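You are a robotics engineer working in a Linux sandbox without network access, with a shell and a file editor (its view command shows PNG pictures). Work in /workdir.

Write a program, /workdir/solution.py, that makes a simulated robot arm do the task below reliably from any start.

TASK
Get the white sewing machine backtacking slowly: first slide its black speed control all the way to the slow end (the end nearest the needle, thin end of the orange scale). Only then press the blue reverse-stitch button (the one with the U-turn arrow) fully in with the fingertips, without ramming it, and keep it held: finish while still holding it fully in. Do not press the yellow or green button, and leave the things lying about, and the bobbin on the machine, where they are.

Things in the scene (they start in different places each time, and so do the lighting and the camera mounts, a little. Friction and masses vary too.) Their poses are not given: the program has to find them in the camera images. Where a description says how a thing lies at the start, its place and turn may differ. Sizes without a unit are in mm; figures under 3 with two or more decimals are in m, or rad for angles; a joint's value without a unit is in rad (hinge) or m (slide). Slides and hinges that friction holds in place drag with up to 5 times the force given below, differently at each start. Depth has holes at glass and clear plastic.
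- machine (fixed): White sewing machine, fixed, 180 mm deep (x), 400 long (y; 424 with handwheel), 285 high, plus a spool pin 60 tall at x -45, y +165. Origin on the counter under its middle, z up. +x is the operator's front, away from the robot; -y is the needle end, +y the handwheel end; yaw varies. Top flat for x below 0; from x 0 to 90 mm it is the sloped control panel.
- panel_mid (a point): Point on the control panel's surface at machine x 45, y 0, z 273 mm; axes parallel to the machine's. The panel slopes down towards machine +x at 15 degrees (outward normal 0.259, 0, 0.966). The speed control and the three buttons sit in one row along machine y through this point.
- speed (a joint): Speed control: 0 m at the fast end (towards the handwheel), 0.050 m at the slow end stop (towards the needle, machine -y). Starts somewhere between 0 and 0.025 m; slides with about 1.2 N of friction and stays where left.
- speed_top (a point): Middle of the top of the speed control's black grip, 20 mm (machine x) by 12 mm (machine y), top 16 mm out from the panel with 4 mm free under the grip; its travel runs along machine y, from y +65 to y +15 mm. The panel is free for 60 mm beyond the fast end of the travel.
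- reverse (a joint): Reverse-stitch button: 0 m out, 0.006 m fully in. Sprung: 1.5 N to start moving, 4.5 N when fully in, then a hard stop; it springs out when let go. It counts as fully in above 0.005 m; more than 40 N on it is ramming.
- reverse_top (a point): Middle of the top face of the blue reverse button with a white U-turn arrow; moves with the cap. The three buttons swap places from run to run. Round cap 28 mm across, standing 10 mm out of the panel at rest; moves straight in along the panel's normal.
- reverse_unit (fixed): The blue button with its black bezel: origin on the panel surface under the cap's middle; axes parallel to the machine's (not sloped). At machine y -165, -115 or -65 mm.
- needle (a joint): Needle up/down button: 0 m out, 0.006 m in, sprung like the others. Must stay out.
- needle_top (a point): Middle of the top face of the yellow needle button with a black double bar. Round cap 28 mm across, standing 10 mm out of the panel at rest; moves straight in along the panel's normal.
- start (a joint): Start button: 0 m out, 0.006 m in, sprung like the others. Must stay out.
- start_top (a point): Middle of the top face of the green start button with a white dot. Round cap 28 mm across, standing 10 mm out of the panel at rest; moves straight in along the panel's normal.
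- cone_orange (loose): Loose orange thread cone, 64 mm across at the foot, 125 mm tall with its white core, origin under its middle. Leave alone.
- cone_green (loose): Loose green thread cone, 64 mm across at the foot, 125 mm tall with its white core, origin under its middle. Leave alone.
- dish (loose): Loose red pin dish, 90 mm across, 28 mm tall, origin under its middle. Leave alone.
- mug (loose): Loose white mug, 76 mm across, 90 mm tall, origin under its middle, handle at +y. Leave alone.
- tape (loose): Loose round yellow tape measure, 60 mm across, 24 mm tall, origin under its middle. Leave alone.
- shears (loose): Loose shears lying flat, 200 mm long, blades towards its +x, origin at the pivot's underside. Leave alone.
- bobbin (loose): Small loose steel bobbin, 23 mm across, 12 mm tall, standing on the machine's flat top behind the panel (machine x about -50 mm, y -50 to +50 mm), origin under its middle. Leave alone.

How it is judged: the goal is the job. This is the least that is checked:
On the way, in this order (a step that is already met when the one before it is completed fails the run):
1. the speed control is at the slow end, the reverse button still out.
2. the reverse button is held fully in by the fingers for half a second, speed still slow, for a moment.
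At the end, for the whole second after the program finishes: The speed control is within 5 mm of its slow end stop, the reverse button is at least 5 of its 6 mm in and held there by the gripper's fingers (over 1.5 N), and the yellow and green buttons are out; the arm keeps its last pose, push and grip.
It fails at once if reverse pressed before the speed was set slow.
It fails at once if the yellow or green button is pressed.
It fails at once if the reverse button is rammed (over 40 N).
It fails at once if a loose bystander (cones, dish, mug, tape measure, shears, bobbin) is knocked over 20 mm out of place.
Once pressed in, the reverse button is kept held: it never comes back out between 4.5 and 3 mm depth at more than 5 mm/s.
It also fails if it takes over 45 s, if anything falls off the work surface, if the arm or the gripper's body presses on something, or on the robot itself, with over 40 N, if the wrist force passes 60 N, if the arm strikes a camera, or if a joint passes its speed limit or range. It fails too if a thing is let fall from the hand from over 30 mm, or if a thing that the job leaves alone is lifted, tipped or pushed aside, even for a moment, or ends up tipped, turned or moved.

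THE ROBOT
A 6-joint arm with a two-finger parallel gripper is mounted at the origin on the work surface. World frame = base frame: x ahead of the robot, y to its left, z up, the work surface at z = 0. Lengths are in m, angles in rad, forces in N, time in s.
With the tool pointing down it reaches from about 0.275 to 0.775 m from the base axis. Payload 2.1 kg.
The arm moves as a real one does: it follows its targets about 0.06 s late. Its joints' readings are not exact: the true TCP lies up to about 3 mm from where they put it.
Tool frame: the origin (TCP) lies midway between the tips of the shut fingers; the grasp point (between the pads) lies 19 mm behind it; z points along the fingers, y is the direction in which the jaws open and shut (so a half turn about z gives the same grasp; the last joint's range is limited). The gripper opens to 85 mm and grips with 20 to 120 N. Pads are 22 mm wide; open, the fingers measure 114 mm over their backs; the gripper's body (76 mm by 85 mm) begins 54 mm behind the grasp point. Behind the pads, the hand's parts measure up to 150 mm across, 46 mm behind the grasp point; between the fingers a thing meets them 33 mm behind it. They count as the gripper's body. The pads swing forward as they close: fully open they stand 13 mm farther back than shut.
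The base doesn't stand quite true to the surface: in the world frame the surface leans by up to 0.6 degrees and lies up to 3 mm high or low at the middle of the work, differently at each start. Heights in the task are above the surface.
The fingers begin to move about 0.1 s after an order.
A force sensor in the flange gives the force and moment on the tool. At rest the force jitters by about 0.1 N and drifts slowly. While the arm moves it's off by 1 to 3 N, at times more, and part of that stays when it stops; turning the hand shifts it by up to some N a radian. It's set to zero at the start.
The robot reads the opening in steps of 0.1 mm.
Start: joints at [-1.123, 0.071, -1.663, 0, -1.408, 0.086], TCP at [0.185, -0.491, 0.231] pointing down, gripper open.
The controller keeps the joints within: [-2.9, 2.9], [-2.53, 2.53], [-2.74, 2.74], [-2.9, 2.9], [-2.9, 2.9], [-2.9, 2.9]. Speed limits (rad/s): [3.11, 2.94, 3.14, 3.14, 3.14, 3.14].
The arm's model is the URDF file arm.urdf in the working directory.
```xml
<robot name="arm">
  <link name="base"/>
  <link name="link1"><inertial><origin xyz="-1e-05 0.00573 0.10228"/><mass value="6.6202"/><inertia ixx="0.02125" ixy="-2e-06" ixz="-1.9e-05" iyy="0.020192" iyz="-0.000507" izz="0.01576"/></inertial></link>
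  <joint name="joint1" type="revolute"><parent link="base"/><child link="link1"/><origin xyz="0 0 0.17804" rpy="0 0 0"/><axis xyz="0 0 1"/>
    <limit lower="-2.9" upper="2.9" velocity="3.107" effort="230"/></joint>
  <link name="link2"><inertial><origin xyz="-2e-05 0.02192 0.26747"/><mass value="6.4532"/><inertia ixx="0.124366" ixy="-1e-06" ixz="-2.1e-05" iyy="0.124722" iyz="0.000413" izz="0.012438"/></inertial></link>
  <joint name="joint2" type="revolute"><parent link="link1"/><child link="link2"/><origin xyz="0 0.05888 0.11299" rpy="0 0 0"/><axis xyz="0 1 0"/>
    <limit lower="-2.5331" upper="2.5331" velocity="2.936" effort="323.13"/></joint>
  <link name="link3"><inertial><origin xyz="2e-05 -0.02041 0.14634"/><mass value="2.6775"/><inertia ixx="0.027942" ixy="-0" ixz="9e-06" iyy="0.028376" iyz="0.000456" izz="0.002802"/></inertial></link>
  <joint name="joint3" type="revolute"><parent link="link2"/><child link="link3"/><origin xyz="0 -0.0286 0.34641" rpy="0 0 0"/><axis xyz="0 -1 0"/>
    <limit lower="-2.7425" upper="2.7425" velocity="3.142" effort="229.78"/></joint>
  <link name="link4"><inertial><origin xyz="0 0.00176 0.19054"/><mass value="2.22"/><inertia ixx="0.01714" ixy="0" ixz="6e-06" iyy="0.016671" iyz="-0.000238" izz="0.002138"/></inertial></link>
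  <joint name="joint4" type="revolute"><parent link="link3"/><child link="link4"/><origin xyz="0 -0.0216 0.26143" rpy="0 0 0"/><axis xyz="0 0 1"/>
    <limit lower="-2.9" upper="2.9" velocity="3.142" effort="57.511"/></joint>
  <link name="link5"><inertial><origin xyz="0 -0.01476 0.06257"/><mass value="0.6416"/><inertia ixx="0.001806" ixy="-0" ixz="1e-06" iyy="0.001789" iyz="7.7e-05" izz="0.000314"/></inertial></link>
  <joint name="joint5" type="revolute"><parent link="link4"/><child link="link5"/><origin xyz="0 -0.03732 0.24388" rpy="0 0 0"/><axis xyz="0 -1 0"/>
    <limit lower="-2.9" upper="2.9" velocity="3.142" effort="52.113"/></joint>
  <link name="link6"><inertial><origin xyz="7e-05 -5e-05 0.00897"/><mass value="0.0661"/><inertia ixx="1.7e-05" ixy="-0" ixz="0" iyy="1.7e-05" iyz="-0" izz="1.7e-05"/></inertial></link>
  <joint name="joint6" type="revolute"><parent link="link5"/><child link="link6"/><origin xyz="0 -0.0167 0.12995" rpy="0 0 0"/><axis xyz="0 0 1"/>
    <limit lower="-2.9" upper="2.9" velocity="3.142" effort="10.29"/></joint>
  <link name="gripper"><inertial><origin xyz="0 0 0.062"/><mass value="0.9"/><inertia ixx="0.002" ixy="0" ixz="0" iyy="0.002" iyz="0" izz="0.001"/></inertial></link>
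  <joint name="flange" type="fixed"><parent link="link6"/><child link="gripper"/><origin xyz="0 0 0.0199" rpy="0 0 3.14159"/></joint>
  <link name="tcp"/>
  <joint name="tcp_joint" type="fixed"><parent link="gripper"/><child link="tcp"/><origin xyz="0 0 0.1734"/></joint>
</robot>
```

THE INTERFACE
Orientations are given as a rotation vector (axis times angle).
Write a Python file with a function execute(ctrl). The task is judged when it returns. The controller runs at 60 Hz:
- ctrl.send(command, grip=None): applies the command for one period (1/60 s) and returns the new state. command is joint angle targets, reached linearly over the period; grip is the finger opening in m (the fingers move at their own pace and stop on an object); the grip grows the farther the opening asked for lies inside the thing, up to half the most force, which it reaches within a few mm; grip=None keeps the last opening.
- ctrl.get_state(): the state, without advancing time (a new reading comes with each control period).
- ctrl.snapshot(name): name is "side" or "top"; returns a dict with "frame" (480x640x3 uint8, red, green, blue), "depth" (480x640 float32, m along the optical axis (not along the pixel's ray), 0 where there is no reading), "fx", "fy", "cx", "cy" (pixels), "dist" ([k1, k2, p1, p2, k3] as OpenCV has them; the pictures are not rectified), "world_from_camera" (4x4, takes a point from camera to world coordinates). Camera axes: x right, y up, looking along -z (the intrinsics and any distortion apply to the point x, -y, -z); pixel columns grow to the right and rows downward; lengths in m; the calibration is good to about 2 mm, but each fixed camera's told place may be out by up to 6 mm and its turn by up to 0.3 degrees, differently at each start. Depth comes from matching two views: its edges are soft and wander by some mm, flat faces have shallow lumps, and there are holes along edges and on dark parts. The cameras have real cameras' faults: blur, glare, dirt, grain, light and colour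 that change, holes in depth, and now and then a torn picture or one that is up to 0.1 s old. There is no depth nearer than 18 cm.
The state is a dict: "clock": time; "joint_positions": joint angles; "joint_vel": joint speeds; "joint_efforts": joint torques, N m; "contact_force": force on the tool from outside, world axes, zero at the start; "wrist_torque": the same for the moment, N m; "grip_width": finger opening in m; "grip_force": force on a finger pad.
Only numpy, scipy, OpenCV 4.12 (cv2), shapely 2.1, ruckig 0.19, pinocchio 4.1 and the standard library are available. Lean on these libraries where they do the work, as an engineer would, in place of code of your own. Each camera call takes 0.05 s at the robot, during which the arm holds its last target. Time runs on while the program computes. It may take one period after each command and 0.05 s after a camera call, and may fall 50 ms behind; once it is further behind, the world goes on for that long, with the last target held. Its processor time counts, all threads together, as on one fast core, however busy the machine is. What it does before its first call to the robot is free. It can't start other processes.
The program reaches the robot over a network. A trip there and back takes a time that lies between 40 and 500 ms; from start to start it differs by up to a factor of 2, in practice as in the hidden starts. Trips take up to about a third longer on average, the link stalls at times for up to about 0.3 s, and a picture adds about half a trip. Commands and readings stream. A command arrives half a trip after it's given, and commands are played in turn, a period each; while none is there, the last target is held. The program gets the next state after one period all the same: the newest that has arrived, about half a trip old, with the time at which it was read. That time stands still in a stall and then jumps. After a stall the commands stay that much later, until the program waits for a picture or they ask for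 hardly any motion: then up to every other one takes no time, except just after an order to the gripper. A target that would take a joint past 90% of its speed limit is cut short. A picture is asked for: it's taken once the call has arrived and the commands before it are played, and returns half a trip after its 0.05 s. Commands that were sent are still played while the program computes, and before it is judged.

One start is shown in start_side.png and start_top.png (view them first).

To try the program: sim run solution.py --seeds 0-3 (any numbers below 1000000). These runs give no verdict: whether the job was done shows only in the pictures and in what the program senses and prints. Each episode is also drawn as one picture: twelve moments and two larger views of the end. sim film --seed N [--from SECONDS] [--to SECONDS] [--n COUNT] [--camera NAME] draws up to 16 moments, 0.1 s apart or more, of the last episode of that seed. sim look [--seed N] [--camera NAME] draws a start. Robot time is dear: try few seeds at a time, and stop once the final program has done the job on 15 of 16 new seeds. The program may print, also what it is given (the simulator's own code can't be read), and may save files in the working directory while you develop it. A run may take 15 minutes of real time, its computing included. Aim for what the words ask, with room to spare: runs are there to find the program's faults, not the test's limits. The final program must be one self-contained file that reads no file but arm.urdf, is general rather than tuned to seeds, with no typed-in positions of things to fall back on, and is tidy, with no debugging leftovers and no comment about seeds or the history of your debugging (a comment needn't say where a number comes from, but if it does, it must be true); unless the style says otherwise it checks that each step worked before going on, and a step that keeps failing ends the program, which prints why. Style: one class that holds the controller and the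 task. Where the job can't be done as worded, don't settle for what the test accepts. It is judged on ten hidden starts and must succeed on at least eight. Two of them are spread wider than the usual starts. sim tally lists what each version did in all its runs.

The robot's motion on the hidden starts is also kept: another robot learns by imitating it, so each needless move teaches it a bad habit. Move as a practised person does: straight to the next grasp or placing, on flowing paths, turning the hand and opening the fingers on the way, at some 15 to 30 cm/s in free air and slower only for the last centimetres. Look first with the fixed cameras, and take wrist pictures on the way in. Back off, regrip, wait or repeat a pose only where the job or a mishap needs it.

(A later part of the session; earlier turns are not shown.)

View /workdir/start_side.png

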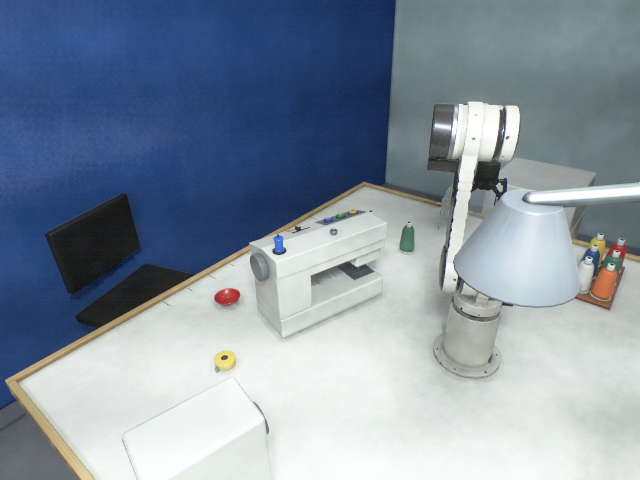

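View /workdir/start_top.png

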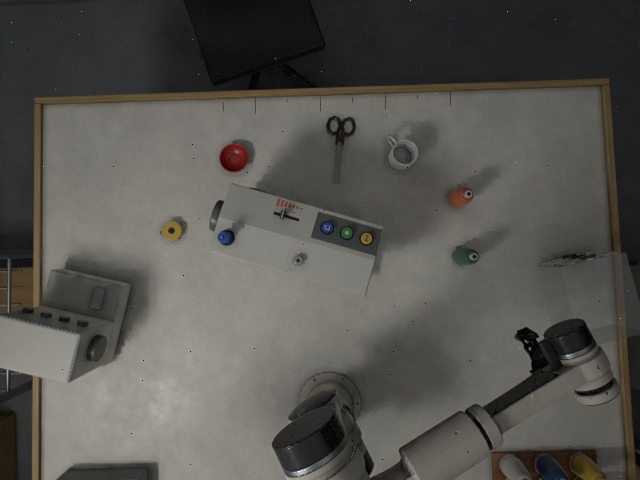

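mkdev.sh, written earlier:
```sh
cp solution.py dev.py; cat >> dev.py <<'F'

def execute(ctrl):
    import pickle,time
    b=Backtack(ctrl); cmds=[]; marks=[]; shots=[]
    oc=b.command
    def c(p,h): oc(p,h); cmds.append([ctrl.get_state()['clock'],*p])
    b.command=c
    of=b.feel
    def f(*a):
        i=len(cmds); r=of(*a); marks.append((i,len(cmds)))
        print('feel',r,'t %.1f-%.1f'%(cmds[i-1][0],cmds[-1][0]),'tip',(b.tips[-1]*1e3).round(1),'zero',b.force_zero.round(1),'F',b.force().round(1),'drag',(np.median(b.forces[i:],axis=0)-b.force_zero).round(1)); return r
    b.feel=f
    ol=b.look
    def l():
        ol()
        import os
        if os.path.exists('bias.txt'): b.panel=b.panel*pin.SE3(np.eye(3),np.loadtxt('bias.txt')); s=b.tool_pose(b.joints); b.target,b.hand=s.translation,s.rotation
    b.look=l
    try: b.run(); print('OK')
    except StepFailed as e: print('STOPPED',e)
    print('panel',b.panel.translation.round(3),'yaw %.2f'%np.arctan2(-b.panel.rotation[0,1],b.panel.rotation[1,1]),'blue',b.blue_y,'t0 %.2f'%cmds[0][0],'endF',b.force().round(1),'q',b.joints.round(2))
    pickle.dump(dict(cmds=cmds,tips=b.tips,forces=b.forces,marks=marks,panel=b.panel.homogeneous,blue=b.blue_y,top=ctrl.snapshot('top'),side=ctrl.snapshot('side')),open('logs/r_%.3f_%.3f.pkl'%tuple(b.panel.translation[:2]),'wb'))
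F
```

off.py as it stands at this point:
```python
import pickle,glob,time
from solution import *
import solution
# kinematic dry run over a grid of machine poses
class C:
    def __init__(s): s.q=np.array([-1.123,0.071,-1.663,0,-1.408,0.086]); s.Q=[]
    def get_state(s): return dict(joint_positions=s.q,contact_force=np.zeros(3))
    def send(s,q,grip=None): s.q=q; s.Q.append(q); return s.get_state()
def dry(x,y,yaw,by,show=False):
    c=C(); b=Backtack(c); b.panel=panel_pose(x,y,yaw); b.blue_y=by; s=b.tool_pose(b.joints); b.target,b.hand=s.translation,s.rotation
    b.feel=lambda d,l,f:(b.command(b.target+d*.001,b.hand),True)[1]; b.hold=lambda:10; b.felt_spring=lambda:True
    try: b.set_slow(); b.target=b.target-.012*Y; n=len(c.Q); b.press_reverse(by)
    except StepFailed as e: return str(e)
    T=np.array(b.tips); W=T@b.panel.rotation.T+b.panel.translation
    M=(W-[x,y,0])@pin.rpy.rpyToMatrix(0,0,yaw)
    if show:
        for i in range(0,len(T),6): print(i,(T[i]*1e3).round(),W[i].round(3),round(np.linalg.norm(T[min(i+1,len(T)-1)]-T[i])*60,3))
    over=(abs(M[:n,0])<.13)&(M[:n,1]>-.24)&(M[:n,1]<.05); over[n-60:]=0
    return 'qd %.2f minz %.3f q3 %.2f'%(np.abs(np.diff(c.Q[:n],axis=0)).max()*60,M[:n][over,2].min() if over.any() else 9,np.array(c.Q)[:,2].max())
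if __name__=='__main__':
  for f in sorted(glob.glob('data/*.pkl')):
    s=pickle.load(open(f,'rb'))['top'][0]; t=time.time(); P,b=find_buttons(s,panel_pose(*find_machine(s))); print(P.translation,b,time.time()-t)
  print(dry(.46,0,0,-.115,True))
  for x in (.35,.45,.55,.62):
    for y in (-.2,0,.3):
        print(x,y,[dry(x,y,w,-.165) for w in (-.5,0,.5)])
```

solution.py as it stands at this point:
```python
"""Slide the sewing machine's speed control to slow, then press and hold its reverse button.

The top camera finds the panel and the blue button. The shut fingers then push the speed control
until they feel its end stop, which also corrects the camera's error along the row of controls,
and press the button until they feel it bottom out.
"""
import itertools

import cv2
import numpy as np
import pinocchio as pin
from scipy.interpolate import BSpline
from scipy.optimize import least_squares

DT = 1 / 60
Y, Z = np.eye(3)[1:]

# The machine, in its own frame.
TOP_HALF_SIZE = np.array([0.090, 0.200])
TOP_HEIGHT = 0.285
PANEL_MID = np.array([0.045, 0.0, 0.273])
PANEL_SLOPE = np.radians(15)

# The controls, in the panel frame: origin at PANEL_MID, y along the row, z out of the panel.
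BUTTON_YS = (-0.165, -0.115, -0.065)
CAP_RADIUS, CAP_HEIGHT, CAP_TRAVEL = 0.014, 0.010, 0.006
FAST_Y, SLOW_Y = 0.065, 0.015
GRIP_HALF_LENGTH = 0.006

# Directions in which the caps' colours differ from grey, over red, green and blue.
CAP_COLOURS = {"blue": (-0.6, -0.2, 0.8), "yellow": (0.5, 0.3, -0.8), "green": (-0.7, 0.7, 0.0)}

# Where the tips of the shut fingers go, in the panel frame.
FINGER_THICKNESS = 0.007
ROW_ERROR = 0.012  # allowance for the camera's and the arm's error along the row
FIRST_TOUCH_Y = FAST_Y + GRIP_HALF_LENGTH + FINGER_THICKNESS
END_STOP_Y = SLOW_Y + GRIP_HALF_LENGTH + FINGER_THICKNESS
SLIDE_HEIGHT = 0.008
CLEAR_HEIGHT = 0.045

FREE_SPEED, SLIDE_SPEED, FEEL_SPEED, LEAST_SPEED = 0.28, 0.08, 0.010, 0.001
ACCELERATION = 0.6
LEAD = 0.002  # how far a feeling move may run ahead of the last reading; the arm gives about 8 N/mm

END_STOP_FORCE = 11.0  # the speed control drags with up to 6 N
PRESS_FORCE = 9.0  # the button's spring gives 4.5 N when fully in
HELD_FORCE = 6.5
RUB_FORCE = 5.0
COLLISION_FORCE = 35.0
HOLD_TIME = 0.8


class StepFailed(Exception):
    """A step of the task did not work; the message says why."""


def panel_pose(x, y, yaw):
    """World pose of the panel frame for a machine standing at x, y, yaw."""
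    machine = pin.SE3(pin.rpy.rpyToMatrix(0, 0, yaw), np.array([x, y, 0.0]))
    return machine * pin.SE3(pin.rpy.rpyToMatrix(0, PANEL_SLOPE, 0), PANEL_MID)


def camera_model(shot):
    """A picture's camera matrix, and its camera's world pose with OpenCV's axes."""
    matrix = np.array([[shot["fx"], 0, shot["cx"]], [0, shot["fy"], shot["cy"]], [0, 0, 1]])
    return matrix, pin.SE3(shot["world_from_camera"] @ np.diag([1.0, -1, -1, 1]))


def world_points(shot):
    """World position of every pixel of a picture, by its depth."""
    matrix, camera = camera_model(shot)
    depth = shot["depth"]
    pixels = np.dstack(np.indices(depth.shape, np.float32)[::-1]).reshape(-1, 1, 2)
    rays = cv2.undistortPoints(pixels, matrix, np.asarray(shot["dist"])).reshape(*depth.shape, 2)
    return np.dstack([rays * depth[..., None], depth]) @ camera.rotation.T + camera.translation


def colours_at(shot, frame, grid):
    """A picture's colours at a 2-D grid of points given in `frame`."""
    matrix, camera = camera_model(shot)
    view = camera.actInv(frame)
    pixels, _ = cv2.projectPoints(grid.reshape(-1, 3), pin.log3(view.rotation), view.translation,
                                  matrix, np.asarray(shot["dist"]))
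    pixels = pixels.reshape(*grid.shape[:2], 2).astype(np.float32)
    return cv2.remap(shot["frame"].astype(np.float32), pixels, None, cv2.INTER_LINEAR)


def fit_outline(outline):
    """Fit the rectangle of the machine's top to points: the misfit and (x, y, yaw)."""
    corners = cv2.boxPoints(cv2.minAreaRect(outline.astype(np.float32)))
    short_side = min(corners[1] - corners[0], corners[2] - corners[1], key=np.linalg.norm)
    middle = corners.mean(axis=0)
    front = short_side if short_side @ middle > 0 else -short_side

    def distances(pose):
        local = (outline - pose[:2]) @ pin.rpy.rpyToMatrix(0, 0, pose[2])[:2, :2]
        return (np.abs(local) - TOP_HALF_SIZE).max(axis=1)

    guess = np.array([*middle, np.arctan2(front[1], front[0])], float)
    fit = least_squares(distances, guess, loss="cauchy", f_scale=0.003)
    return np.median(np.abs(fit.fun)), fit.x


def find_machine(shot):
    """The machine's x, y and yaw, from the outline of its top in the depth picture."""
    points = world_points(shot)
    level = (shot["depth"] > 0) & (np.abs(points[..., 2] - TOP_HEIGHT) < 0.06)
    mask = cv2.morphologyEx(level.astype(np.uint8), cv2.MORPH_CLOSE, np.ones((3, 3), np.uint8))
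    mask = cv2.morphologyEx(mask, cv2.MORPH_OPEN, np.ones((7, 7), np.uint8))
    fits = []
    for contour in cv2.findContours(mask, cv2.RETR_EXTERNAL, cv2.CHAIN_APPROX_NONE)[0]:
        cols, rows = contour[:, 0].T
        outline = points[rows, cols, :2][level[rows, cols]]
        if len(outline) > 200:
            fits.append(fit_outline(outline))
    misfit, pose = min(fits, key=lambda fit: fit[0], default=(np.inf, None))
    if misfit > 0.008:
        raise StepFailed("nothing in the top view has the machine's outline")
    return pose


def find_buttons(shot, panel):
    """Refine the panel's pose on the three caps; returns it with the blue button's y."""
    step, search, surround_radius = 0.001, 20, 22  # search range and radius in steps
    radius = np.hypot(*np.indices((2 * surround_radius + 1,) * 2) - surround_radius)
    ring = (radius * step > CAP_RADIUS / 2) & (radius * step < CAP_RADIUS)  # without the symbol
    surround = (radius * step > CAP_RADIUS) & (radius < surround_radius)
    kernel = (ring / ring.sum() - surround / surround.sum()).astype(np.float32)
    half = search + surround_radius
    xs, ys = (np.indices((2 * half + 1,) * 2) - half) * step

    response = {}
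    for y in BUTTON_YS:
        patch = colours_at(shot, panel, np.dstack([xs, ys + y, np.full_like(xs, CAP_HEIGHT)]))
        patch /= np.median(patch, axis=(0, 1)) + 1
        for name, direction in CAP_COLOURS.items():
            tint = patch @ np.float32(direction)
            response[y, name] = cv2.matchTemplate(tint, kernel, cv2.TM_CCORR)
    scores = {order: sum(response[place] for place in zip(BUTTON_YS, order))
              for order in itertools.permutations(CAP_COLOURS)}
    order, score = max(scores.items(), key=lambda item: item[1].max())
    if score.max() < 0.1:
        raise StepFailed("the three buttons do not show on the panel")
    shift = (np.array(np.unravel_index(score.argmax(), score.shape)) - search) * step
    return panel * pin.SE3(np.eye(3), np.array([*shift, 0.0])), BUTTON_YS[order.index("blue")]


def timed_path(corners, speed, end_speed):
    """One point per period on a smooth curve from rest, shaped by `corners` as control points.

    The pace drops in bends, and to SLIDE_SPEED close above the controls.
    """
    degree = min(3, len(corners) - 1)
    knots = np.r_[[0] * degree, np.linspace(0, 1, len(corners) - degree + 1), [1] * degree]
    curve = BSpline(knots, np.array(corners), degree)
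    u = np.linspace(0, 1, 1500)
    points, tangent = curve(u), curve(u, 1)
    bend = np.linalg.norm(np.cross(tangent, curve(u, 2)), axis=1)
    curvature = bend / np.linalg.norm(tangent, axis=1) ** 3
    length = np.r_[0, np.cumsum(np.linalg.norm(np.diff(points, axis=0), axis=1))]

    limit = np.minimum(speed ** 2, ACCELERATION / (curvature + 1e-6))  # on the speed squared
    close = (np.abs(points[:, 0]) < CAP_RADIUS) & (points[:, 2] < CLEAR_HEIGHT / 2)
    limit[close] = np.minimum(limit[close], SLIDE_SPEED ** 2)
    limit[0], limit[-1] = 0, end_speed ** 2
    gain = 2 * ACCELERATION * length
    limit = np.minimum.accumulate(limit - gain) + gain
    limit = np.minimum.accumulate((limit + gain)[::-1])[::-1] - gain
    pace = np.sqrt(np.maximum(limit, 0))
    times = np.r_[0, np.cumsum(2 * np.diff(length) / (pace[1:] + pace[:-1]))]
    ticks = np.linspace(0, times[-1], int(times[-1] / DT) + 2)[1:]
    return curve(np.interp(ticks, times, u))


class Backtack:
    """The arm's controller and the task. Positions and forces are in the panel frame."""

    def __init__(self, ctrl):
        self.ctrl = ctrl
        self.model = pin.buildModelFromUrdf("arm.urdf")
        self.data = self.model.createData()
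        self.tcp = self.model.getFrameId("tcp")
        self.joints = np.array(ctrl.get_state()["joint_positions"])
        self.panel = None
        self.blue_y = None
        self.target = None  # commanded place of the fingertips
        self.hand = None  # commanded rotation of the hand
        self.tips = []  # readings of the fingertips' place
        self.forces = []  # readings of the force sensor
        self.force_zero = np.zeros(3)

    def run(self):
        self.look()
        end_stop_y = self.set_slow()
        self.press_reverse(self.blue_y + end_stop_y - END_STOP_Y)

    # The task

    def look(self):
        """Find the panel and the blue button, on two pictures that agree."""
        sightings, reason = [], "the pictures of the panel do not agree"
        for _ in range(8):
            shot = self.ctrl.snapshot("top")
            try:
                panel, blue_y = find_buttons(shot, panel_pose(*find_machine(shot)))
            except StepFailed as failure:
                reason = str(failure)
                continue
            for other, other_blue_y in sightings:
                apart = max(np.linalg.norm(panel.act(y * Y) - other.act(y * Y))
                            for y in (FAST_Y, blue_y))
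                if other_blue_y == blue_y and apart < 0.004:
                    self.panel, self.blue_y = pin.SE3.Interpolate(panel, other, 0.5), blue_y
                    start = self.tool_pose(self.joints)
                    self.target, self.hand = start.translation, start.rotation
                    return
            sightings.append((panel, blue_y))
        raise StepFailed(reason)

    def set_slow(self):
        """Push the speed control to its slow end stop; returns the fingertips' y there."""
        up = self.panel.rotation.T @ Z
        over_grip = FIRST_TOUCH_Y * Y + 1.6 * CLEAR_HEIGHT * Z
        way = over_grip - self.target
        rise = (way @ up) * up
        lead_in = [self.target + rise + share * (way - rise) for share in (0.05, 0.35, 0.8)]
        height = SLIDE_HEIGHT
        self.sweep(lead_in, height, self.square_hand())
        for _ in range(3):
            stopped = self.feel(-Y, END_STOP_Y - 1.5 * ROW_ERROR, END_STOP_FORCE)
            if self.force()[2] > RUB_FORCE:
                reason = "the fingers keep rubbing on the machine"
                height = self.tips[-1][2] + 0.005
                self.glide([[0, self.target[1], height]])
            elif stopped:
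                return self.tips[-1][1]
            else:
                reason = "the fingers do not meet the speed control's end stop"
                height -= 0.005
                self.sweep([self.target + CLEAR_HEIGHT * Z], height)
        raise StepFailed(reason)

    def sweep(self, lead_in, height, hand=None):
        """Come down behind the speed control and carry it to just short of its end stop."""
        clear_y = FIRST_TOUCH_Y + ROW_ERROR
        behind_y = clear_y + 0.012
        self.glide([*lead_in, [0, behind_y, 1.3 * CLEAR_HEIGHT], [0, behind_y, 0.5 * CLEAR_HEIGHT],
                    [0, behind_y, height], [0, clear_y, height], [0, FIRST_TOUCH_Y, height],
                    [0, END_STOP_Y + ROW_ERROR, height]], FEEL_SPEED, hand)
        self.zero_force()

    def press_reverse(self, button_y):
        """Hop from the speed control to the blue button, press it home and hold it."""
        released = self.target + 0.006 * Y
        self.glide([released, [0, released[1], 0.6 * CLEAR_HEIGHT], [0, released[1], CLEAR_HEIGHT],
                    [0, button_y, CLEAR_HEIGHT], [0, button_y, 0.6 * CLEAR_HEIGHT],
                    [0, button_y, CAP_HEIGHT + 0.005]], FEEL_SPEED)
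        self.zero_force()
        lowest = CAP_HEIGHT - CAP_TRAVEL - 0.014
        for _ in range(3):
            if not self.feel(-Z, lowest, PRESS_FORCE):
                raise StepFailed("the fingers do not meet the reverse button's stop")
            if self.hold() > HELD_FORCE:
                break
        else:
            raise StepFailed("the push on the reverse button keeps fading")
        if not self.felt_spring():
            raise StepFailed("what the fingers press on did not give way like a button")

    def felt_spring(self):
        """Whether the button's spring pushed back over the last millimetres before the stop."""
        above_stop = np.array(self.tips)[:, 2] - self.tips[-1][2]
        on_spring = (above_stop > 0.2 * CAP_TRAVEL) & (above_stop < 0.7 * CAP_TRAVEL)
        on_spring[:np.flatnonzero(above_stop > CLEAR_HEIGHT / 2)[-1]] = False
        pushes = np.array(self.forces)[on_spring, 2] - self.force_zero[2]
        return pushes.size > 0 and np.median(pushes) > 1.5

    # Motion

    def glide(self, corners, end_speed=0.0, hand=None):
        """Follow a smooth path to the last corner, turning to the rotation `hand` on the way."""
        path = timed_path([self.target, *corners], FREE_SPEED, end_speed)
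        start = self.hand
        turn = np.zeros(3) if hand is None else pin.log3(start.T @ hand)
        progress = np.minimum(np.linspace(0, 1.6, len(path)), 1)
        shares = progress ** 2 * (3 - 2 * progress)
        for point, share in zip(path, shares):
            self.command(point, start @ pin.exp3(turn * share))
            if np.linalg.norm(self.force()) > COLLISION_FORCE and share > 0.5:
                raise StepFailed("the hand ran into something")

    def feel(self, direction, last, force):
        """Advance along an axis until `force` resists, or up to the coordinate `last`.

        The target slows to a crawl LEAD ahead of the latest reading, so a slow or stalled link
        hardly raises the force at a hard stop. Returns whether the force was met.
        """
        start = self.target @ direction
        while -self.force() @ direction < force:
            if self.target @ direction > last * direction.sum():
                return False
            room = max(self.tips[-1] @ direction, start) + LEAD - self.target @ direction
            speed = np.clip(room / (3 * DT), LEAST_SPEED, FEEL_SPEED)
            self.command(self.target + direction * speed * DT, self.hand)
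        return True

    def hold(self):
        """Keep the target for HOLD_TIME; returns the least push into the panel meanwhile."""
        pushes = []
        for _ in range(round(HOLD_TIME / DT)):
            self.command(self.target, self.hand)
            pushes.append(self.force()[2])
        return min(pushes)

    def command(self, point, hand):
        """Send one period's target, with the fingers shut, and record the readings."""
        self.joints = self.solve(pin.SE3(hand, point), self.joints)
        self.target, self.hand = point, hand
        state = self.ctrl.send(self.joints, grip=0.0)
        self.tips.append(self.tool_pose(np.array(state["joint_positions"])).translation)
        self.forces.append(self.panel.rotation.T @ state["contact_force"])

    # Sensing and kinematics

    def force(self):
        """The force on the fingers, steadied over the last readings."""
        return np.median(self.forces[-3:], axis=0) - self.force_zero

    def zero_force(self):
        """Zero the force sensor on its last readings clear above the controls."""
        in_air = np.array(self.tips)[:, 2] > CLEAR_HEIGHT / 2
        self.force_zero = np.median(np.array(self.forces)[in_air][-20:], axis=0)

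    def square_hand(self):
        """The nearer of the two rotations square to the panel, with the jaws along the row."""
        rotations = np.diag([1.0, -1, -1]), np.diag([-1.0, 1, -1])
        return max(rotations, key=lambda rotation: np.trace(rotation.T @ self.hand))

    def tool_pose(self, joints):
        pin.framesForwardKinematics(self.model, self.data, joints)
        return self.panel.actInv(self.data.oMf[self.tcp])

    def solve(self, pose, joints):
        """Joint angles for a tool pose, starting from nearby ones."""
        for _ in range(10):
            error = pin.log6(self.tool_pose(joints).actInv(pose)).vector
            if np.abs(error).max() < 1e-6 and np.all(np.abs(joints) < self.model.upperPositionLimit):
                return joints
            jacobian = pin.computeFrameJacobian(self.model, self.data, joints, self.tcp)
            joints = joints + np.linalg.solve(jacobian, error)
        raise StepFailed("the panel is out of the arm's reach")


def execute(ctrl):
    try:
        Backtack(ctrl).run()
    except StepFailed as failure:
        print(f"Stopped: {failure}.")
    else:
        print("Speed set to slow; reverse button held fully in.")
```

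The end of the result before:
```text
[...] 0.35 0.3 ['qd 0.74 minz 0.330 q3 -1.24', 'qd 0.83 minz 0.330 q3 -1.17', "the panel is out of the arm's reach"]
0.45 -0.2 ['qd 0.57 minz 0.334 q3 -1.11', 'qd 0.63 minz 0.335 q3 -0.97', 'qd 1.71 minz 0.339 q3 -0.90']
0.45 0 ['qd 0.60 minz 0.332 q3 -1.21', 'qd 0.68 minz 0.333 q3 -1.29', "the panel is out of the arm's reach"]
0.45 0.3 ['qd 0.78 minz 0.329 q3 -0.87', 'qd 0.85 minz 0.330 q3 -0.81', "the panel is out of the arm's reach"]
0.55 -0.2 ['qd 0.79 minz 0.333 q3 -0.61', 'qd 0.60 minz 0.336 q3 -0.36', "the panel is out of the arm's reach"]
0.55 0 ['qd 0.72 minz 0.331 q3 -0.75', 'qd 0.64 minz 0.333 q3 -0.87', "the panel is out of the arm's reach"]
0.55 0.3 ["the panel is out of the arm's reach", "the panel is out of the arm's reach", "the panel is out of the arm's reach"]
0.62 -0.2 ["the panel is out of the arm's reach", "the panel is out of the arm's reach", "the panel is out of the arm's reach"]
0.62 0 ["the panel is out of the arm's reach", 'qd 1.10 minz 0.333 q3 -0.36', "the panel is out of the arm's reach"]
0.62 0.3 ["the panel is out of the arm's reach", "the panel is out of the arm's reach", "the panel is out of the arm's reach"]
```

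```bash
cd /workdir; python - <<'E'
s=open('solution.py').read()
def r(a,b):
    global s
    assert s.count(a)==1,a
    s=s.replace(a,b)
r('''FREE_SPEED, SLIDE''','''EDGE_SHIFT = 0.007  # a leaning hand presses with its uphill edge: this brings that edge onto the cap

# The arm.
SHOULDER = np.array([0.0, 0.0, 0.291])
WRIST_TO_TIPS = 0.323
WRIST_REACH = 0.825  # from the shoulder, with the elbow still bent

FREE_SPEED, SLIDE''')
r("CLEAR_HEIGHT = 0.045\n\n","CLEAR_HEIGHT = 0.045\n")
r("COLLISION_FORCE = 35.0","COLLISION_FORCE = 30.0")
r("self.forces = []  #","self.forces = []  #")
r('''        self.look()
        end_stop_y = self.set_slow()
        self.press_reverse(self.blue_y + end_stop_y - END_STOP_Y)
''','''        self.look()
        hand, lean = self.choose_hand()
        end_stop_y = self.set_slow(hand)
        self.press_reverse(EDGE_SHIFT if lean else 0.0, self.blue_y + end_stop_y - END_STOP_Y)
''')
r('''                    start = self.tool_pose(self.joints)
                    self.target, self.hand = start.translation, start.rotation
''','''                    start = self.tool_pose(self.joints)
                    self.target, self.hand = start.translation, start.rotation
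                    self.record(self.ctrl.get_state())
''')
r('''    def set_slow(self):''','''    def choose_hand(self):
        """The hand's working rotation, with the jaws along the row, and its lean.

        The hand stands square to the panel, unless it has to lean towards the upright to reach.
        Of the two rotations a half turn apart, the one that turns the last joint least is taken.
        """
        places = [y * Y + CLEAR_HEIGHT * Z for y in (FIRST_TOUCH_Y + 2 * ROW_ERROR, self.blue_y)]
        for lean in np.radians([0, 5, 10, 15, 20]):
            tilt = pin.exp3(-lean * Y)
            wrists = [self.panel.act(place + WRIST_TO_TIPS * tilt @ Z) for place in places]
            if np.linalg.norm(wrists - SHOULDER, axis=1).max() < WRIST_REACH:
                break
        else:
            raise StepFailed("the panel is out of the arm's reach")
        swing = np.arctan2(wrists[0][1], wrists[0][0]) - self.joints[0]
        carried = self.panel.rotation.T @ pin.exp3(swing * Z) @ self.panel.rotation @ self.hand
        hands = tilt @ np.diag([1.0, -1, -1]), tilt @ np.diag([-1.0, 1, -1])
        return max(hands, key=lambda hand: np.trace(hand.T @ carried)), lean

    def set_slow(self, hand):''')
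r("height, self.square_hand())","height, hand)")
i=s.index("    def square_hand"); j=s.index("    def tool_pose"); s=s[:i]+s[j:]
r("def press_reverse(self, button_y)","def press_reverse(self, x, y)")
r('''                    [0, button_y, CLEAR_HEIGHT], [0, button_y, 0.6 * CLEAR_HEIGHT],
                    [0, button_y, CAP_HEIGHT + 0.005]], FEEL_SPEED)''','''                    [x, y, CLEAR_HEIGHT], [x, y, 0.6 * CLEAR_HEIGHT], [x, y, CAP_HEIGHT + 0.005]],
                   FEEL_SPEED)''')
r('''        for point, share in zip(path, shares):''','''        too_hard = np.linalg.norm(self.force()) + COLLISION_FORCE
        for point, share in zip(path, shares):''')
r("> COLLISION_FORCE and share > 0.5:","> too_hard:")
r('''        state = self.ctrl.send(self.joints, grip=0.0)
''','''        self.record(self.ctrl.send(self.joints, grip=0.0))

    # Sensing and kinematics

    def record(self, state):
''')
r('''state["contact_force"])

    # Sensing and kinematics

''','''state["contact_force"])

''')
r('''        raise StepFailed("the panel is out of the arm's reach")


def''','''        raise StepFailed("the arm cannot follow the path")


def''')
open('solution.py','w').write(s)
s=open('off.py').read()
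r("b.set_slow();","b.record(c.get_state()); h,lean=b.choose_hand(); b.set_slow(h);")
r("b.press_reverse(by)","b.press_reverse(0,by)")
r("'qd %.2f minz %.3f q3 %.2f'%(","'l%d q6 %.1f qd %.2f minz %.3f q3 %.2f'%(round(lean*57.3),c.q[5],")
r("-.115,True","-.115,False")
open('off.py','w').write(s)
E
python off.py; sh mkdev.sh; sim run dev.py --seeds 0-3
```

```text
[ 0.5016017  -0.02686142  0.27351764] -0.065 0.10468673706054688
[0.51200554 0.06197058 0.27325882] -0.115 0.08458828926086426
[0.43791717 0.22984011 0.273     ] -0.165 0.08218836784362793
[ 0.58740447 -0.01265667  0.27377646] -0.115 0.08305215835571289
l0 q6 -0.1 qd 0.68 minz 0.333 q3 -1.27
0.35 -0.2 ['l0 q6 -0.2 qd 0.59 minz 0.335 q3 -1.44', 'l0 q6 -0.6 qd 0.68 minz 0.333 q3 -1.31', 'l0 q6 -0.9 qd 0.79 minz 0.338 q3 -1.30']
0.35 0 ['l0 q6 0.1 qd 0.65 minz 0.333 q3 -1.53', 'l0 q6 -0.2 qd 0.74 minz 0.333 q3 -1.60', 'l0 q6 -0.6 qd 0.87 minz 0.335 q3 -1.49']
0.35 0.3 ['l0 q6 0.9 qd 0.74 minz 0.330 q3 -1.24', 'l0 q6 0.4 qd 0.83 minz 0.330 q3 -1.17', 'l0 q6 -0.0 qd 0.95 minz 0.332 q3 -1.22']
0.45 -0.2 ['l0 q6 -0.1 qd 0.57 minz 0.334 q3 -1.11', 'l0 q6 -0.5 qd 0.63 minz 0.335 q3 -0.97', 'l0 q6 -0.9 qd 0.71 minz 0.339 q3 -0.90']
0.45 0 ['l0 q6 0.2 qd 0.60 minz 0.332 q3 -1.21', 'l0 q6 -0.2 qd 0.68 minz 0.333 q3 -1.29', 'l0 q6 -0.6 qd 0.77 minz 0.335 q3 -1.14']
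0.45 0.3 ['l0 q6 0.8 qd 0.78 minz 0.329 q3 -0.87', 'l0 q6 0.3 qd 0.85 minz 0.330 q3 -0.81', 'l0 q6 -0.1 qd 0.85 minz 0.332 q3 -0.92']
0.55 -0.2 ['l0 q6 -0.0 qd 0.79 minz 0.333 q3 -0.61', 'l10 q6 -0.5 qd 0.58 minz 0.336 q3 -0.73', 'l20 q6 -0.9 qd 0.56 minz 0.340 q3 -0.71']
0.55 0 ['l0 q6 0.2 qd 0.72 minz 0.331 q3 -0.75', 'l0 q6 -0.2 qd 0.64 minz 0.333 q3 -0.87', 'l5 q6 -0.6 qd 0.69 minz 0.336 q3 -0.74']
0.55 0.3 ['l15 q6 0.8 qd 1.09 minz 0.329 q3 -0.61', 'l15 q6 0.3 qd 0.98 minz 0.330 q3 -0.72', 'l10 q6 -0.2 qd 0.92 minz 0.332 q3 -0.72']
0.62 -0.2 ['l15 q6 0.0 qd 0.82 minz 0.333 q3 -0.68', 'l20 q6 -0.5 qd 0.54 minz 0.336 q3 -0.64', "the panel is out of the arm's reach"]
0.62 0 ['l10 q6 0.3 qd 0.95 minz 0.331 q3 -0.59', 'l10 q6 -0.2 qd 0.75 minz 0.333 q3 -0.76', 'l20 q6 -0.6 qd 0.61 minz 0.337 q3 -0.70']
0.62 0.3 ["the panel is out of the arm's reach", "the panel is out of the arm's reach", 'l20 q6 -0.2 qd 0.93 minz 0.333 q3 -0.63']
seed 0: ran (8.6 s)
  peaks (forces smoothed over 0.04 s; joint_speed as a share of its limit): {'wrist_N': 13.72, 'joint_speed': 0.21}
  printed:
    feel True t 4.8-6.5 tip [ 0.2 29.9  8.2] zero [-5.1 -3.   0. ] F [ 0.6 11.5  5.8] drag [1.  3.1 5.4]
    feel True t 6.7-6.7 tip [ 0.1 29.9  8.3] zero [-5.1 -3.   0. ] F [ 1.1 12.9  5.6] drag [ 1.1 12.9  5.4]
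    feel True t 6.7-6.7 tip [ 0.1 29.9  8.3] zero [-5.1 -3.   0. ] F [ 0.9 12.9  5.4] drag [ 0.8 12.9  2.9]
    STOPPED the fingers keep rubbing on the machine
    panel [0.513 0.062 0.273] yaw -0.31 blue -0.115 t0 0.42 endF [ 1.7 12.4 -2.1] q [ 0.18  0.3  -1.31  0.12 -1.77  0.5 ]
seed 1: ran (13.12 s)
  peaks (forces smoothed over 0.04 s; joint_speed as a share of its limit): {'wrist_N': 18.4, 'joint_speed': 0.26}
  printed:
    feel True t 5.1-7.5 tip [-0.  22.9  8. ] zero [ 3.6  5.9 -0.1] F [-2.6 11.2  1.1] drag [-1.4  4.1  1. ]
    feel True t 9.1-10.5 tip [   0.  -170.     5.7] zero [ 3.1  4.6 -0.5] F [-0.4  5.4 11.4] drag [0.2 1.5 2.5]
    OK
    panel [0.438 0.23  0.273] yaw 0.18 blue -0.165 t0 0.39 endF [-1.2  5.6 17.9] q [ 0.22  0.15 -1.51  0.01 -1.74  0.04]
seed 2: ran (14.46 s)
  peaks (forces smoothed over 0.04 s; joint_speed as a share of its limit): {'wrist_N': 15.43, 'joint_speed': 0.21}
  printed:
    feel True t 4.7-7.5 tip [-0.  24.7  8. ] zero [-0.   2.4  0.5] F [-1.4 11.2 -1.3] drag [-0.1  1.1 -1.8]
    feel True t 9.0-11.7 tip [ 1.000e-01 -1.183e+02  0.000e+00] zero [ 0.   1.2 -0.5] F [ 1.5  1.6 12.1] drag [0.3 0.5 0.5]
    OK
    panel [ 0.587 -0.013  0.274] yaw 0.13 blue -0.115 t0 0.55 endF [ 1.9  2.4 14.9] q [-0.11  0.57 -1.   -0.06 -1.82 -0.24]
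seed 3: ran (11.79 s)
  peaks (forces smoothed over 0.04 s; joint_speed as a share of its limit): {'wrist_N': 16.68, 'joint_speed': 0.22}
  printed:
    feel True t 4.4-5.9 tip [-0.1 28.8  8. ] zero [-1.4  0.3 -0.6] F [-2.6 11.1  4.2] drag [-1.3  4.8  2.9]
    feel True t 7.2-9.3 tip [  0.1 -64.2   1. ] zero [-0.8 -0.4 -0.5] F [-0.9  1.9 10.1] drag [-0.6  0.5  0.3]
    OK
    panel [ 0.502 -0.027  0.273] yaw 0.08 blue -0.065 t0 0.35 endF [-1.5  3.2 15.7] q [-0.07  0.27 -1.39 -0.04 -1.75 -0.15]
seed 0 drawn, picture: /workdir/pics/film_10_0.png
seed 1 drawn, picture: /workdir/pics/film_10_1.png
seed 2 drawn, picture: /workdir/pics/film_10_2.png
seed 3 drawn, picture: /workdir/pics/film_10_3.png
4 run
```

```bash
cd /workdir; cat > l2.py <<'E'
import numpy as np,sys,pickle
d=pickle.load(open(sys.argv[1],'rb')); a,b,n=map(int,sys.argv[2:5])
C=np.array(d['cmds']);T=np.array(d['tips'])[1:];F=np.array(d['forces'])[1:]; print(d['marks'])
for i in range(a,min(b,len(C)),n): print(i,'%.2f'%C[i,0],'c %.1f %.1f %.1f'%tuple(C[i,1:]*1e3),' m %.1f %.1f %.1f'%tuple(T[i]*1e3),' f %.1f %.1f %.1f'%tuple(F[i]))
E
ls logs; python l2.py logs/r_0.513*.pkl 190 400 4; python l2.py logs/r_0.502*.pkl 170 600 5
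```

```text
probe0.npy
probe1.npy
r_0.438_0.230.pkl
r_0.502_-0.027.pkl
r_0.513_0.062.pkl
r_0.587_-0.013.pkl
[(261, 367), (379, 379), (380, 380)]
190 3.57 c -0.6 98.6 40.2  m -7.8 65.2 56.6  f -4.8 -4.5 0.3
194 3.66 c -0.1 101.4 34.0  m -4.1 83.6 51.4  f -5.4 -3.5 -0.6
198 3.73 c -0.0 102.0 26.3  m -2.2 93.1 46.4  f -6.1 -3.2 -0.0
202 3.79 c 0.0 102.0 20.4  m -0.9 98.9 41.0  f -5.0 -3.3 0.7
206 3.85 c 0.0 101.7 15.1  m -0.2 101.4 36.0  f -5.0 -3.0 1.4
210 3.92 c 0.0 100.2 10.7  m 0.2 102.1 27.5  f -5.8 -2.6 -0.6
214 3.99 c 0.0 97.0 8.6  m -0.2 101.3 20.7  f -6.1 -2.3 0.4
218 4.05 c 0.0 91.7 8.0  m -0.3 101.0 16.6  f -5.2 -2.9 0.2
222 4.12 c 0.0 86.4 8.0  m -0.3 100.4 12.1  f -4.3 -3.5 0.3
226 4.18 c 0.0 81.1 8.0  m -0.7 98.4 8.8  f -5.0 -3.0 -0.4
230 4.23 c 0.0 75.8 8.0  m -0.8 95.2 7.7  f -4.8 -3.3 0.2
234 4.32 c 0.0 70.5 8.0  m -0.4 88.0 7.9  f -5.4 -2.5 -0.4
238 4.38 c 0.0 65.1 8.0  m -0.1 82.3 8.5  f -6.4 -2.8 -0.6
242 4.45 c 0.0 59.8 8.0  m -0.0 76.9 8.6  f -4.7 1.7 -1.1
246 4.53 c 0.0 54.5 8.0  m 0.0 71.3 8.5  f -5.1 1.2 1.4
250 4.58 c 0.0 49.2 8.0  m 0.0 66.7 8.5  f -4.7 0.5 1.7
254 4.65 c 0.0 44.0 8.0  m 0.0 61.3 8.4  f -4.3 0.5 2.1
258 4.72 c 0.0 40.7 8.0  m 0.1 55.2 8.4  f -4.6 0.6 2.9
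262 4.79 c 0.0 39.7 8.0  m 0.1 49.8 8.3  f -4.9 0.1 2.7
266 4.85 c 0.0 39.0 8.0  m 0.1 45.2 8.3  f -3.8 -0.5 3.1
270 4.92 c 0.0 38.3 8.0  m 0.1 40.8 8.4  f -3.7 0.2 2.1
274 4.99 c 0.0 37.8 8.0  m 0.1 39.0 8.4  f -3.9 -0.3 1.2
278 5.05 c 0.0 37.2 8.0  m 0.1 38.8 8.3  f -4.7 -0.0 2.6
282 5.09 c 0.0 36.8 8.0  m 0.1 38.7 8.2  f -4.5 0.2 4.0
286 5.16 c 0.0 36.6 8.0  m 0.1 38.4 8.2  f -5.0 -0.5 5.4
290 5.24 c 0.0 36.1 8.0  m 0.1 37.7 8.2  f -4.3 -0.3 6.0
294 5.32 c 0.0 35.5 8.0  m 0.1 37.1 8.2  f -4.0 -0.1 5.1
298 5.38 c 0.0 35.1 8.0  m 0.1 36.8 8.2  f -4.1 0.5 5.7
302 5.46 c 0.0 34.6 8.0  m 0.1 36.2 8.2  f -4.3 -0.4 5.8
306 5.53 c 0.0 34.1 8.0  m 0.1 35.7 8.2  f -4.0 -0.4 5.8
310 5.58 c 0.0 33.7 8.0  m 0.1 35.3 8.2  f -3.9 0.1 5.3
314 5.66 c 0.0 33.1 8.0  m 0.1 34.8 8.2  f -3.8 0.2 5.6
318 5.72 c 0.0 32.7 8.0  m 0.1 34.3 8.2  f -3.7 -0.0 5.5
322 5.79 c 0.0 32.3 8.0  m 0.1 33.8 8.2  f -3.7 -0.2 6.0
326 5.85 c 0.0 31.7 8.0  m 0.1 33.4 8.2  f -3.9 0.3 5.5
330 5.92 c 0.0 31.3 8.0  m 0.1 32.9 8.2  f -3.5 0.1 5.7
334 5.98 c 0.0 30.8 8.0  m 0.1 32.5 8.2  f -4.0 0.3 5.8
338 6.05 c 0.0 30.5 8.0  m 0.1 32.0 8.2  f -4.1 0.1 5.7
342 6.12 c 0.0 29.9 8.0  m 0.1 31.5 8.2  f -4.0 0.6 5.0
346 6.18 c 0.0 29.4 8.0  m 0.1 31.1 8.2  f -4.0 0.3 5.6
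350 6.24 c 0.0 29.0 8.0  m 0.1 30.7 8.2  f -4.1 0.5 5.0
354 6.33 c 0.0 28.5 8.0  m 0.2 30.2 8.2  f -4.4 2.9 6.2
358 6.39 c 0.0 28.2 8.0  m 0.2 30.1 8.2  f -4.6 5.7 5.4
362 6.43 c 0.0 28.1 8.0  m 0.2 30.0 8.2  f -4.6 6.5 5.6
366 6.52 c 0.0 28.0 8.0  m 0.2 29.9 8.2  f -4.4 8.5 5.8
370 6.58 c 0.0 28.0 9.2  m 0.2 29.9 8.2  f -4.3 9.6 5.4
374 6.66 c 0.0 28.0 12.1  m 0.1 29.9 8.3  f -4.2 10.1 5.7
378 6.72 c 0.0 28.0 13.2  m 0.1 29.9 8.3  f -4.0 9.9 5.5
[(242, 334), (413, 536)]
170 3.17 c -2.2 98.0 42.1  m -15.6 75.4 54.1  f -1.3 2.1 -1.3
175 3.27 c -0.3 101.4 34.5  m -6.8 90.8 49.3  f -1.0 1.5 -0.9
180 3.37 c 0.0 102.0 24.9  m -1.9 98.7 42.8  f -1.5 -0.0 -1.4
185 3.45 c 0.0 101.9 18.0  m -0.0 101.6 35.1  f -2.0 0.5 -0.2
190 3.52 c 0.0 100.8 11.7  m 0.1 101.8 25.8  f -1.4 0.2 -1.3
195 3.62 c 0.0 97.1 8.6  m -0.6 101.5 17.6  f -1.5 -0.0 -1.3
200 3.70 c 0.0 90.6 8.0  m -0.4 100.8 12.1  f -1.3 0.4 -1.0
205 3.78 c 0.0 83.9 8.0  m -0.5 97.8 8.6  f -1.4 0.5 -0.3
210 3.86 c 0.0 77.2 8.0  m -0.3 91.8 8.0  f -1.9 1.2 -1.7
215 3.95 c 0.0 70.6 8.0  m 0.1 83.6 8.3  f -1.1 0.8 -0.5
220 4.03 c 0.0 63.9 8.0  m 0.1 77.4 8.2  f -1.2 -0.2 -0.8
225 4.11 c 0.0 57.2 8.0  m 0.1 70.8 8.1  f -1.3 0.1 -0.2
230 4.19 c 0.0 50.6 8.0  m 0.0 64.2 8.1  f -0.9 0.9 -1.2
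235 4.27 c 0.0 44.0 8.0  m 0.0 58.3 8.1  f -0.2 0.5 -0.9
240 4.37 c 0.0 40.3 8.0  m -0.1 51.1 8.2  f -1.4 4.7 -0.3
245 4.45 c 0.0 39.3 8.0  m -0.1 44.6 8.2  f -1.1 5.0 -1.9
250 4.53 c 0.0 38.5 8.0  m -0.1 40.0 8.1  f -0.2 4.5 1.7
255 4.60 c 0.0 37.7 8.0  m -0.1 39.1 8.1  f -1.0 4.4 1.6
260 4.69 c 0.0 37.1 8.0  m -0.1 38.8 8.1  f -2.2 5.3 1.9
265 4.78 c 0.0 36.6 8.0  m -0.1 38.2 8.1  f -2.8 5.2 1.3
270 4.87 c 0.0 35.9 8.0  m -0.1 37.4 8.1  f -3.0 5.7 2.3
275 4.94 c 0.0 35.2 8.0  m -0.0 36.9 8.0  f -3.0 5.2 1.9
280 5.03 c 0.0 34.6 8.0  m -0.0 36.0 8.1  f -2.6 5.1 1.7
285 5.11 c 0.0 33.8 8.0  m -0.0 35.3 8.0  f -2.8 4.3 2.5
290 5.18 c 0.0 33.1 8.0  m -0.0 34.8 8.0  f -2.7 5.1 2.1
295 5.28 c 0.0 32.4 8.0  m -0.0 33.9 8.0  f -2.8 5.4 2.1
300 5.37 c 0.0 31.6 8.0  m -0.0 33.0 8.0  f -2.8 5.1 2.9
305 5.43 c 0.0 30.9 8.0  m -0.0 32.5 8.0  f -3.1 5.0 2.9
310 5.53 c 0.0 30.1 8.0  m -0.1 31.6 8.0  f -2.7 5.2 2.7
315 5.62 c 0.0 29.3 8.0  m -0.0 30.8 8.0  f -2.5 4.9 2.6
320 5.69 c 0.0 28.6 8.0  m -0.1 30.2 8.0  f -3.0 5.0 2.8
325 5.78 c 0.0 28.0 8.0  m -0.1 29.4 8.0  f -2.2 4.7 3.1
330 5.87 c 0.0 27.1 8.0  m -0.0 28.8 8.0  f -3.5 11.0 3.7
335 5.95 c 0.0 27.2 8.0  m -0.1 28.8 8.0  f -3.9 12.7 3.8
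340 6.03 c 0.0 30.2 9.4  m -0.0 28.6 8.0  f -4.4 16.2 4.5
345 6.12 c 0.0 32.4 14.9  m -0.1 28.8 8.0  f -4.0 12.0 3.0
350 6.19 c 0.0 32.9 21.5  m -0.1 29.3 8.9  f -0.9 -0.1 -0.9
355 6.28 c 0.0 32.8 29.4  m -0.3 31.1 15.0  f -1.4 0.5 -1.1
360 6.37 c 0.0 30.6 35.8  m 0.2 31.9 22.5  f -1.6 1.0 -1.5
365 6.42 c 0.0 24.4 39.9  m 0.1 32.1 27.9  f -1.2 -0.4 -1.6
370 6.53 c 0.0 13.2 42.6  m 0.4 30.9 36.3  f -2.4 1.1 -0.4
375 6.62 c 0.0 -2.4 43.9  m 0.3 25.5 40.2  f -1.1 1.7 0.2
380 6.70 c 0.0 -21.7 43.9  m 0.2 14.0 42.8  f -1.4 2.2 -1.0
385 6.78 c 0.0 -38.9 42.4  m 0.1 -2.1 44.1  f -0.1 1.2 -1.2
390 6.87 c 0.0 -51.7 39.3  m -0.1 -21.6 44.1  f -0.6 0.0 -1.4
395 6.95 c 0.0 -59.5 34.4  m -0.5 -40.1 42.4  f -1.3 0.3 -1.3
400 7.03 c 0.0 -63.3 27.5  m -0.3 -53.6 39.3  f -1.1 -1.2 -0.6
405 7.12 c 0.0 -64.2 20.1  m 0.0 -61.2 34.6  f -0.3 -0.1 -0.5
410 7.19 c 0.0 -64.2 15.7  m 0.3 -64.0 27.9  f -1.3 -0.5 -0.5
415 7.28 c 0.0 -64.2 14.5  m -0.1 -64.2 19.1  f -1.1 -0.6 -1.0
420 7.32 c 0.0 -64.2 13.7  m -0.3 -64.1 16.8  f -2.0 0.1 -1.5
425 7.44 c 0.0 -64.2 12.9  m -0.3 -63.9 14.4  f -1.7 0.1 -0.7
430 7.53 c 0.0 -64.2 12.5  m -0.0 -64.0 14.4  f -1.3 -0.1 -0.7
435 7.62 c 0.0 -64.2 12.2  m 0.3 -64.0 13.8  f -1.6 -0.1 -0.5
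440 7.69 c 0.0 -64.2 11.5  m 0.2 -64.0 12.9  f -1.6 0.0 -0.7
445 7.78 c 0.0 -64.2 10.7  m 0.1 -63.9 12.3  f -1.4 -0.1 -0.6
450 7.86 c 0.0 -64.2 10.2  m 0.2 -63.9 11.9  f -1.7 -0.1 -0.4
455 7.94 c 0.0 -64.2 9.5  m 0.1 -63.9 11.0  f -1.7 -0.0 -0.2
460 8.03 c 0.0 -64.2 8.8  m 0.0 -63.9 10.3  f -1.6 -0.2 -0.4
465 8.12 c 0.0 -64.2 8.1  m 0.1 -64.0 9.8  f -1.5 -0.5 -0.2
470 8.18 c 0.0 -64.2 7.6  m 0.1 -64.1 9.3  f -1.3 -0.3 -0.8
475 8.28 c 0.0 -64.2 6.8  m 0.0 -64.1 8.3  f -1.3 0.3 -0.4
480 8.36 c 0.0 -64.2 6.1  m 0.0 -64.2 7.7  f -1.4 -0.2 -0.5
485 8.45 c 0.0 -64.2 5.5  m 0.0 -64.2 7.1  f -1.8 0.2 0.8
490 8.52 c 0.0 -64.2 4.8  m 0.0 -64.2 6.5  f -1.2 0.4 1.1
495 8.62 c 0.0 -64.2 4.2  m 0.0 -64.2 5.8  f -1.4 0.9 1.0
500 8.69 c 0.0 -64.2 3.6  m 0.0 -64.2 5.3  f -1.4 1.0 1.8
505 8.78 c 0.0 -64.2 3.0  m 0.0 -64.2 4.6  f -1.6 1.2 2.2
510 8.86 c 0.0 -64.2 2.3  m 0.0 -64.2 4.0  f -1.1 0.8 2.2
515 8.95 c 0.0 -64.2 1.7  m 0.1 -64.2 3.3  f -1.3 1.1 2.9
520 9.01 c 0.0 -64.2 1.2  m 0.1 -64.2 2.9  f -0.8 0.9 2.9
525 9.12 c 0.0 -64.2 0.5  m 0.1 -64.2 2.0  f -0.6 0.9 3.3
530 9.18 c 0.0 -64.2 -0.1  m 0.1 -64.2 1.6  f -0.8 0.9 3.4
535 9.28 c 0.0 -64.2 -0.7  m 0.1 -64.2 1.0  f -1.7 1.6 11.2
540 9.37 c 0.0 -64.2 -0.7  m 0.1 -64.2 1.0  f -2.4 2.3 12.6
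545 9.43 c 0.0 -64.2 -0.7  m 0.1 -64.2 1.0  f -2.7 2.9 15.9
550 9.53 c 0.0 -64.2 -0.7  m 0.1 -64.2 1.0  f -2.5 2.9 15.2
555 9.62 c 0.0 -64.2 -0.7  m 0.1 -64.2 1.0  f -2.3 2.6 15.4
560 9.69 c 0.0 -64.2 -0.7  m 0.1 -64.2 1.0  f -2.2 2.9 15.2
565 9.78 c 0.0 -64.2 -0.7  m 0.1 -64.2 1.0  f -2.3 2.8 15.3
570 9.85 c 0.0 -64.2 -0.7  m 0.1 -64.2 1.0  f -2.2 2.9 15.4
575 9.93 c 0.0 -64.2 -0.7  m 0.1 -64.2 1.0  f -2.2 2.8 15.2
580 10.03 c 0.0 -64.2 -0.7  m 0.1 -64.2 1.0  f -2.3 2.5 15.3
```

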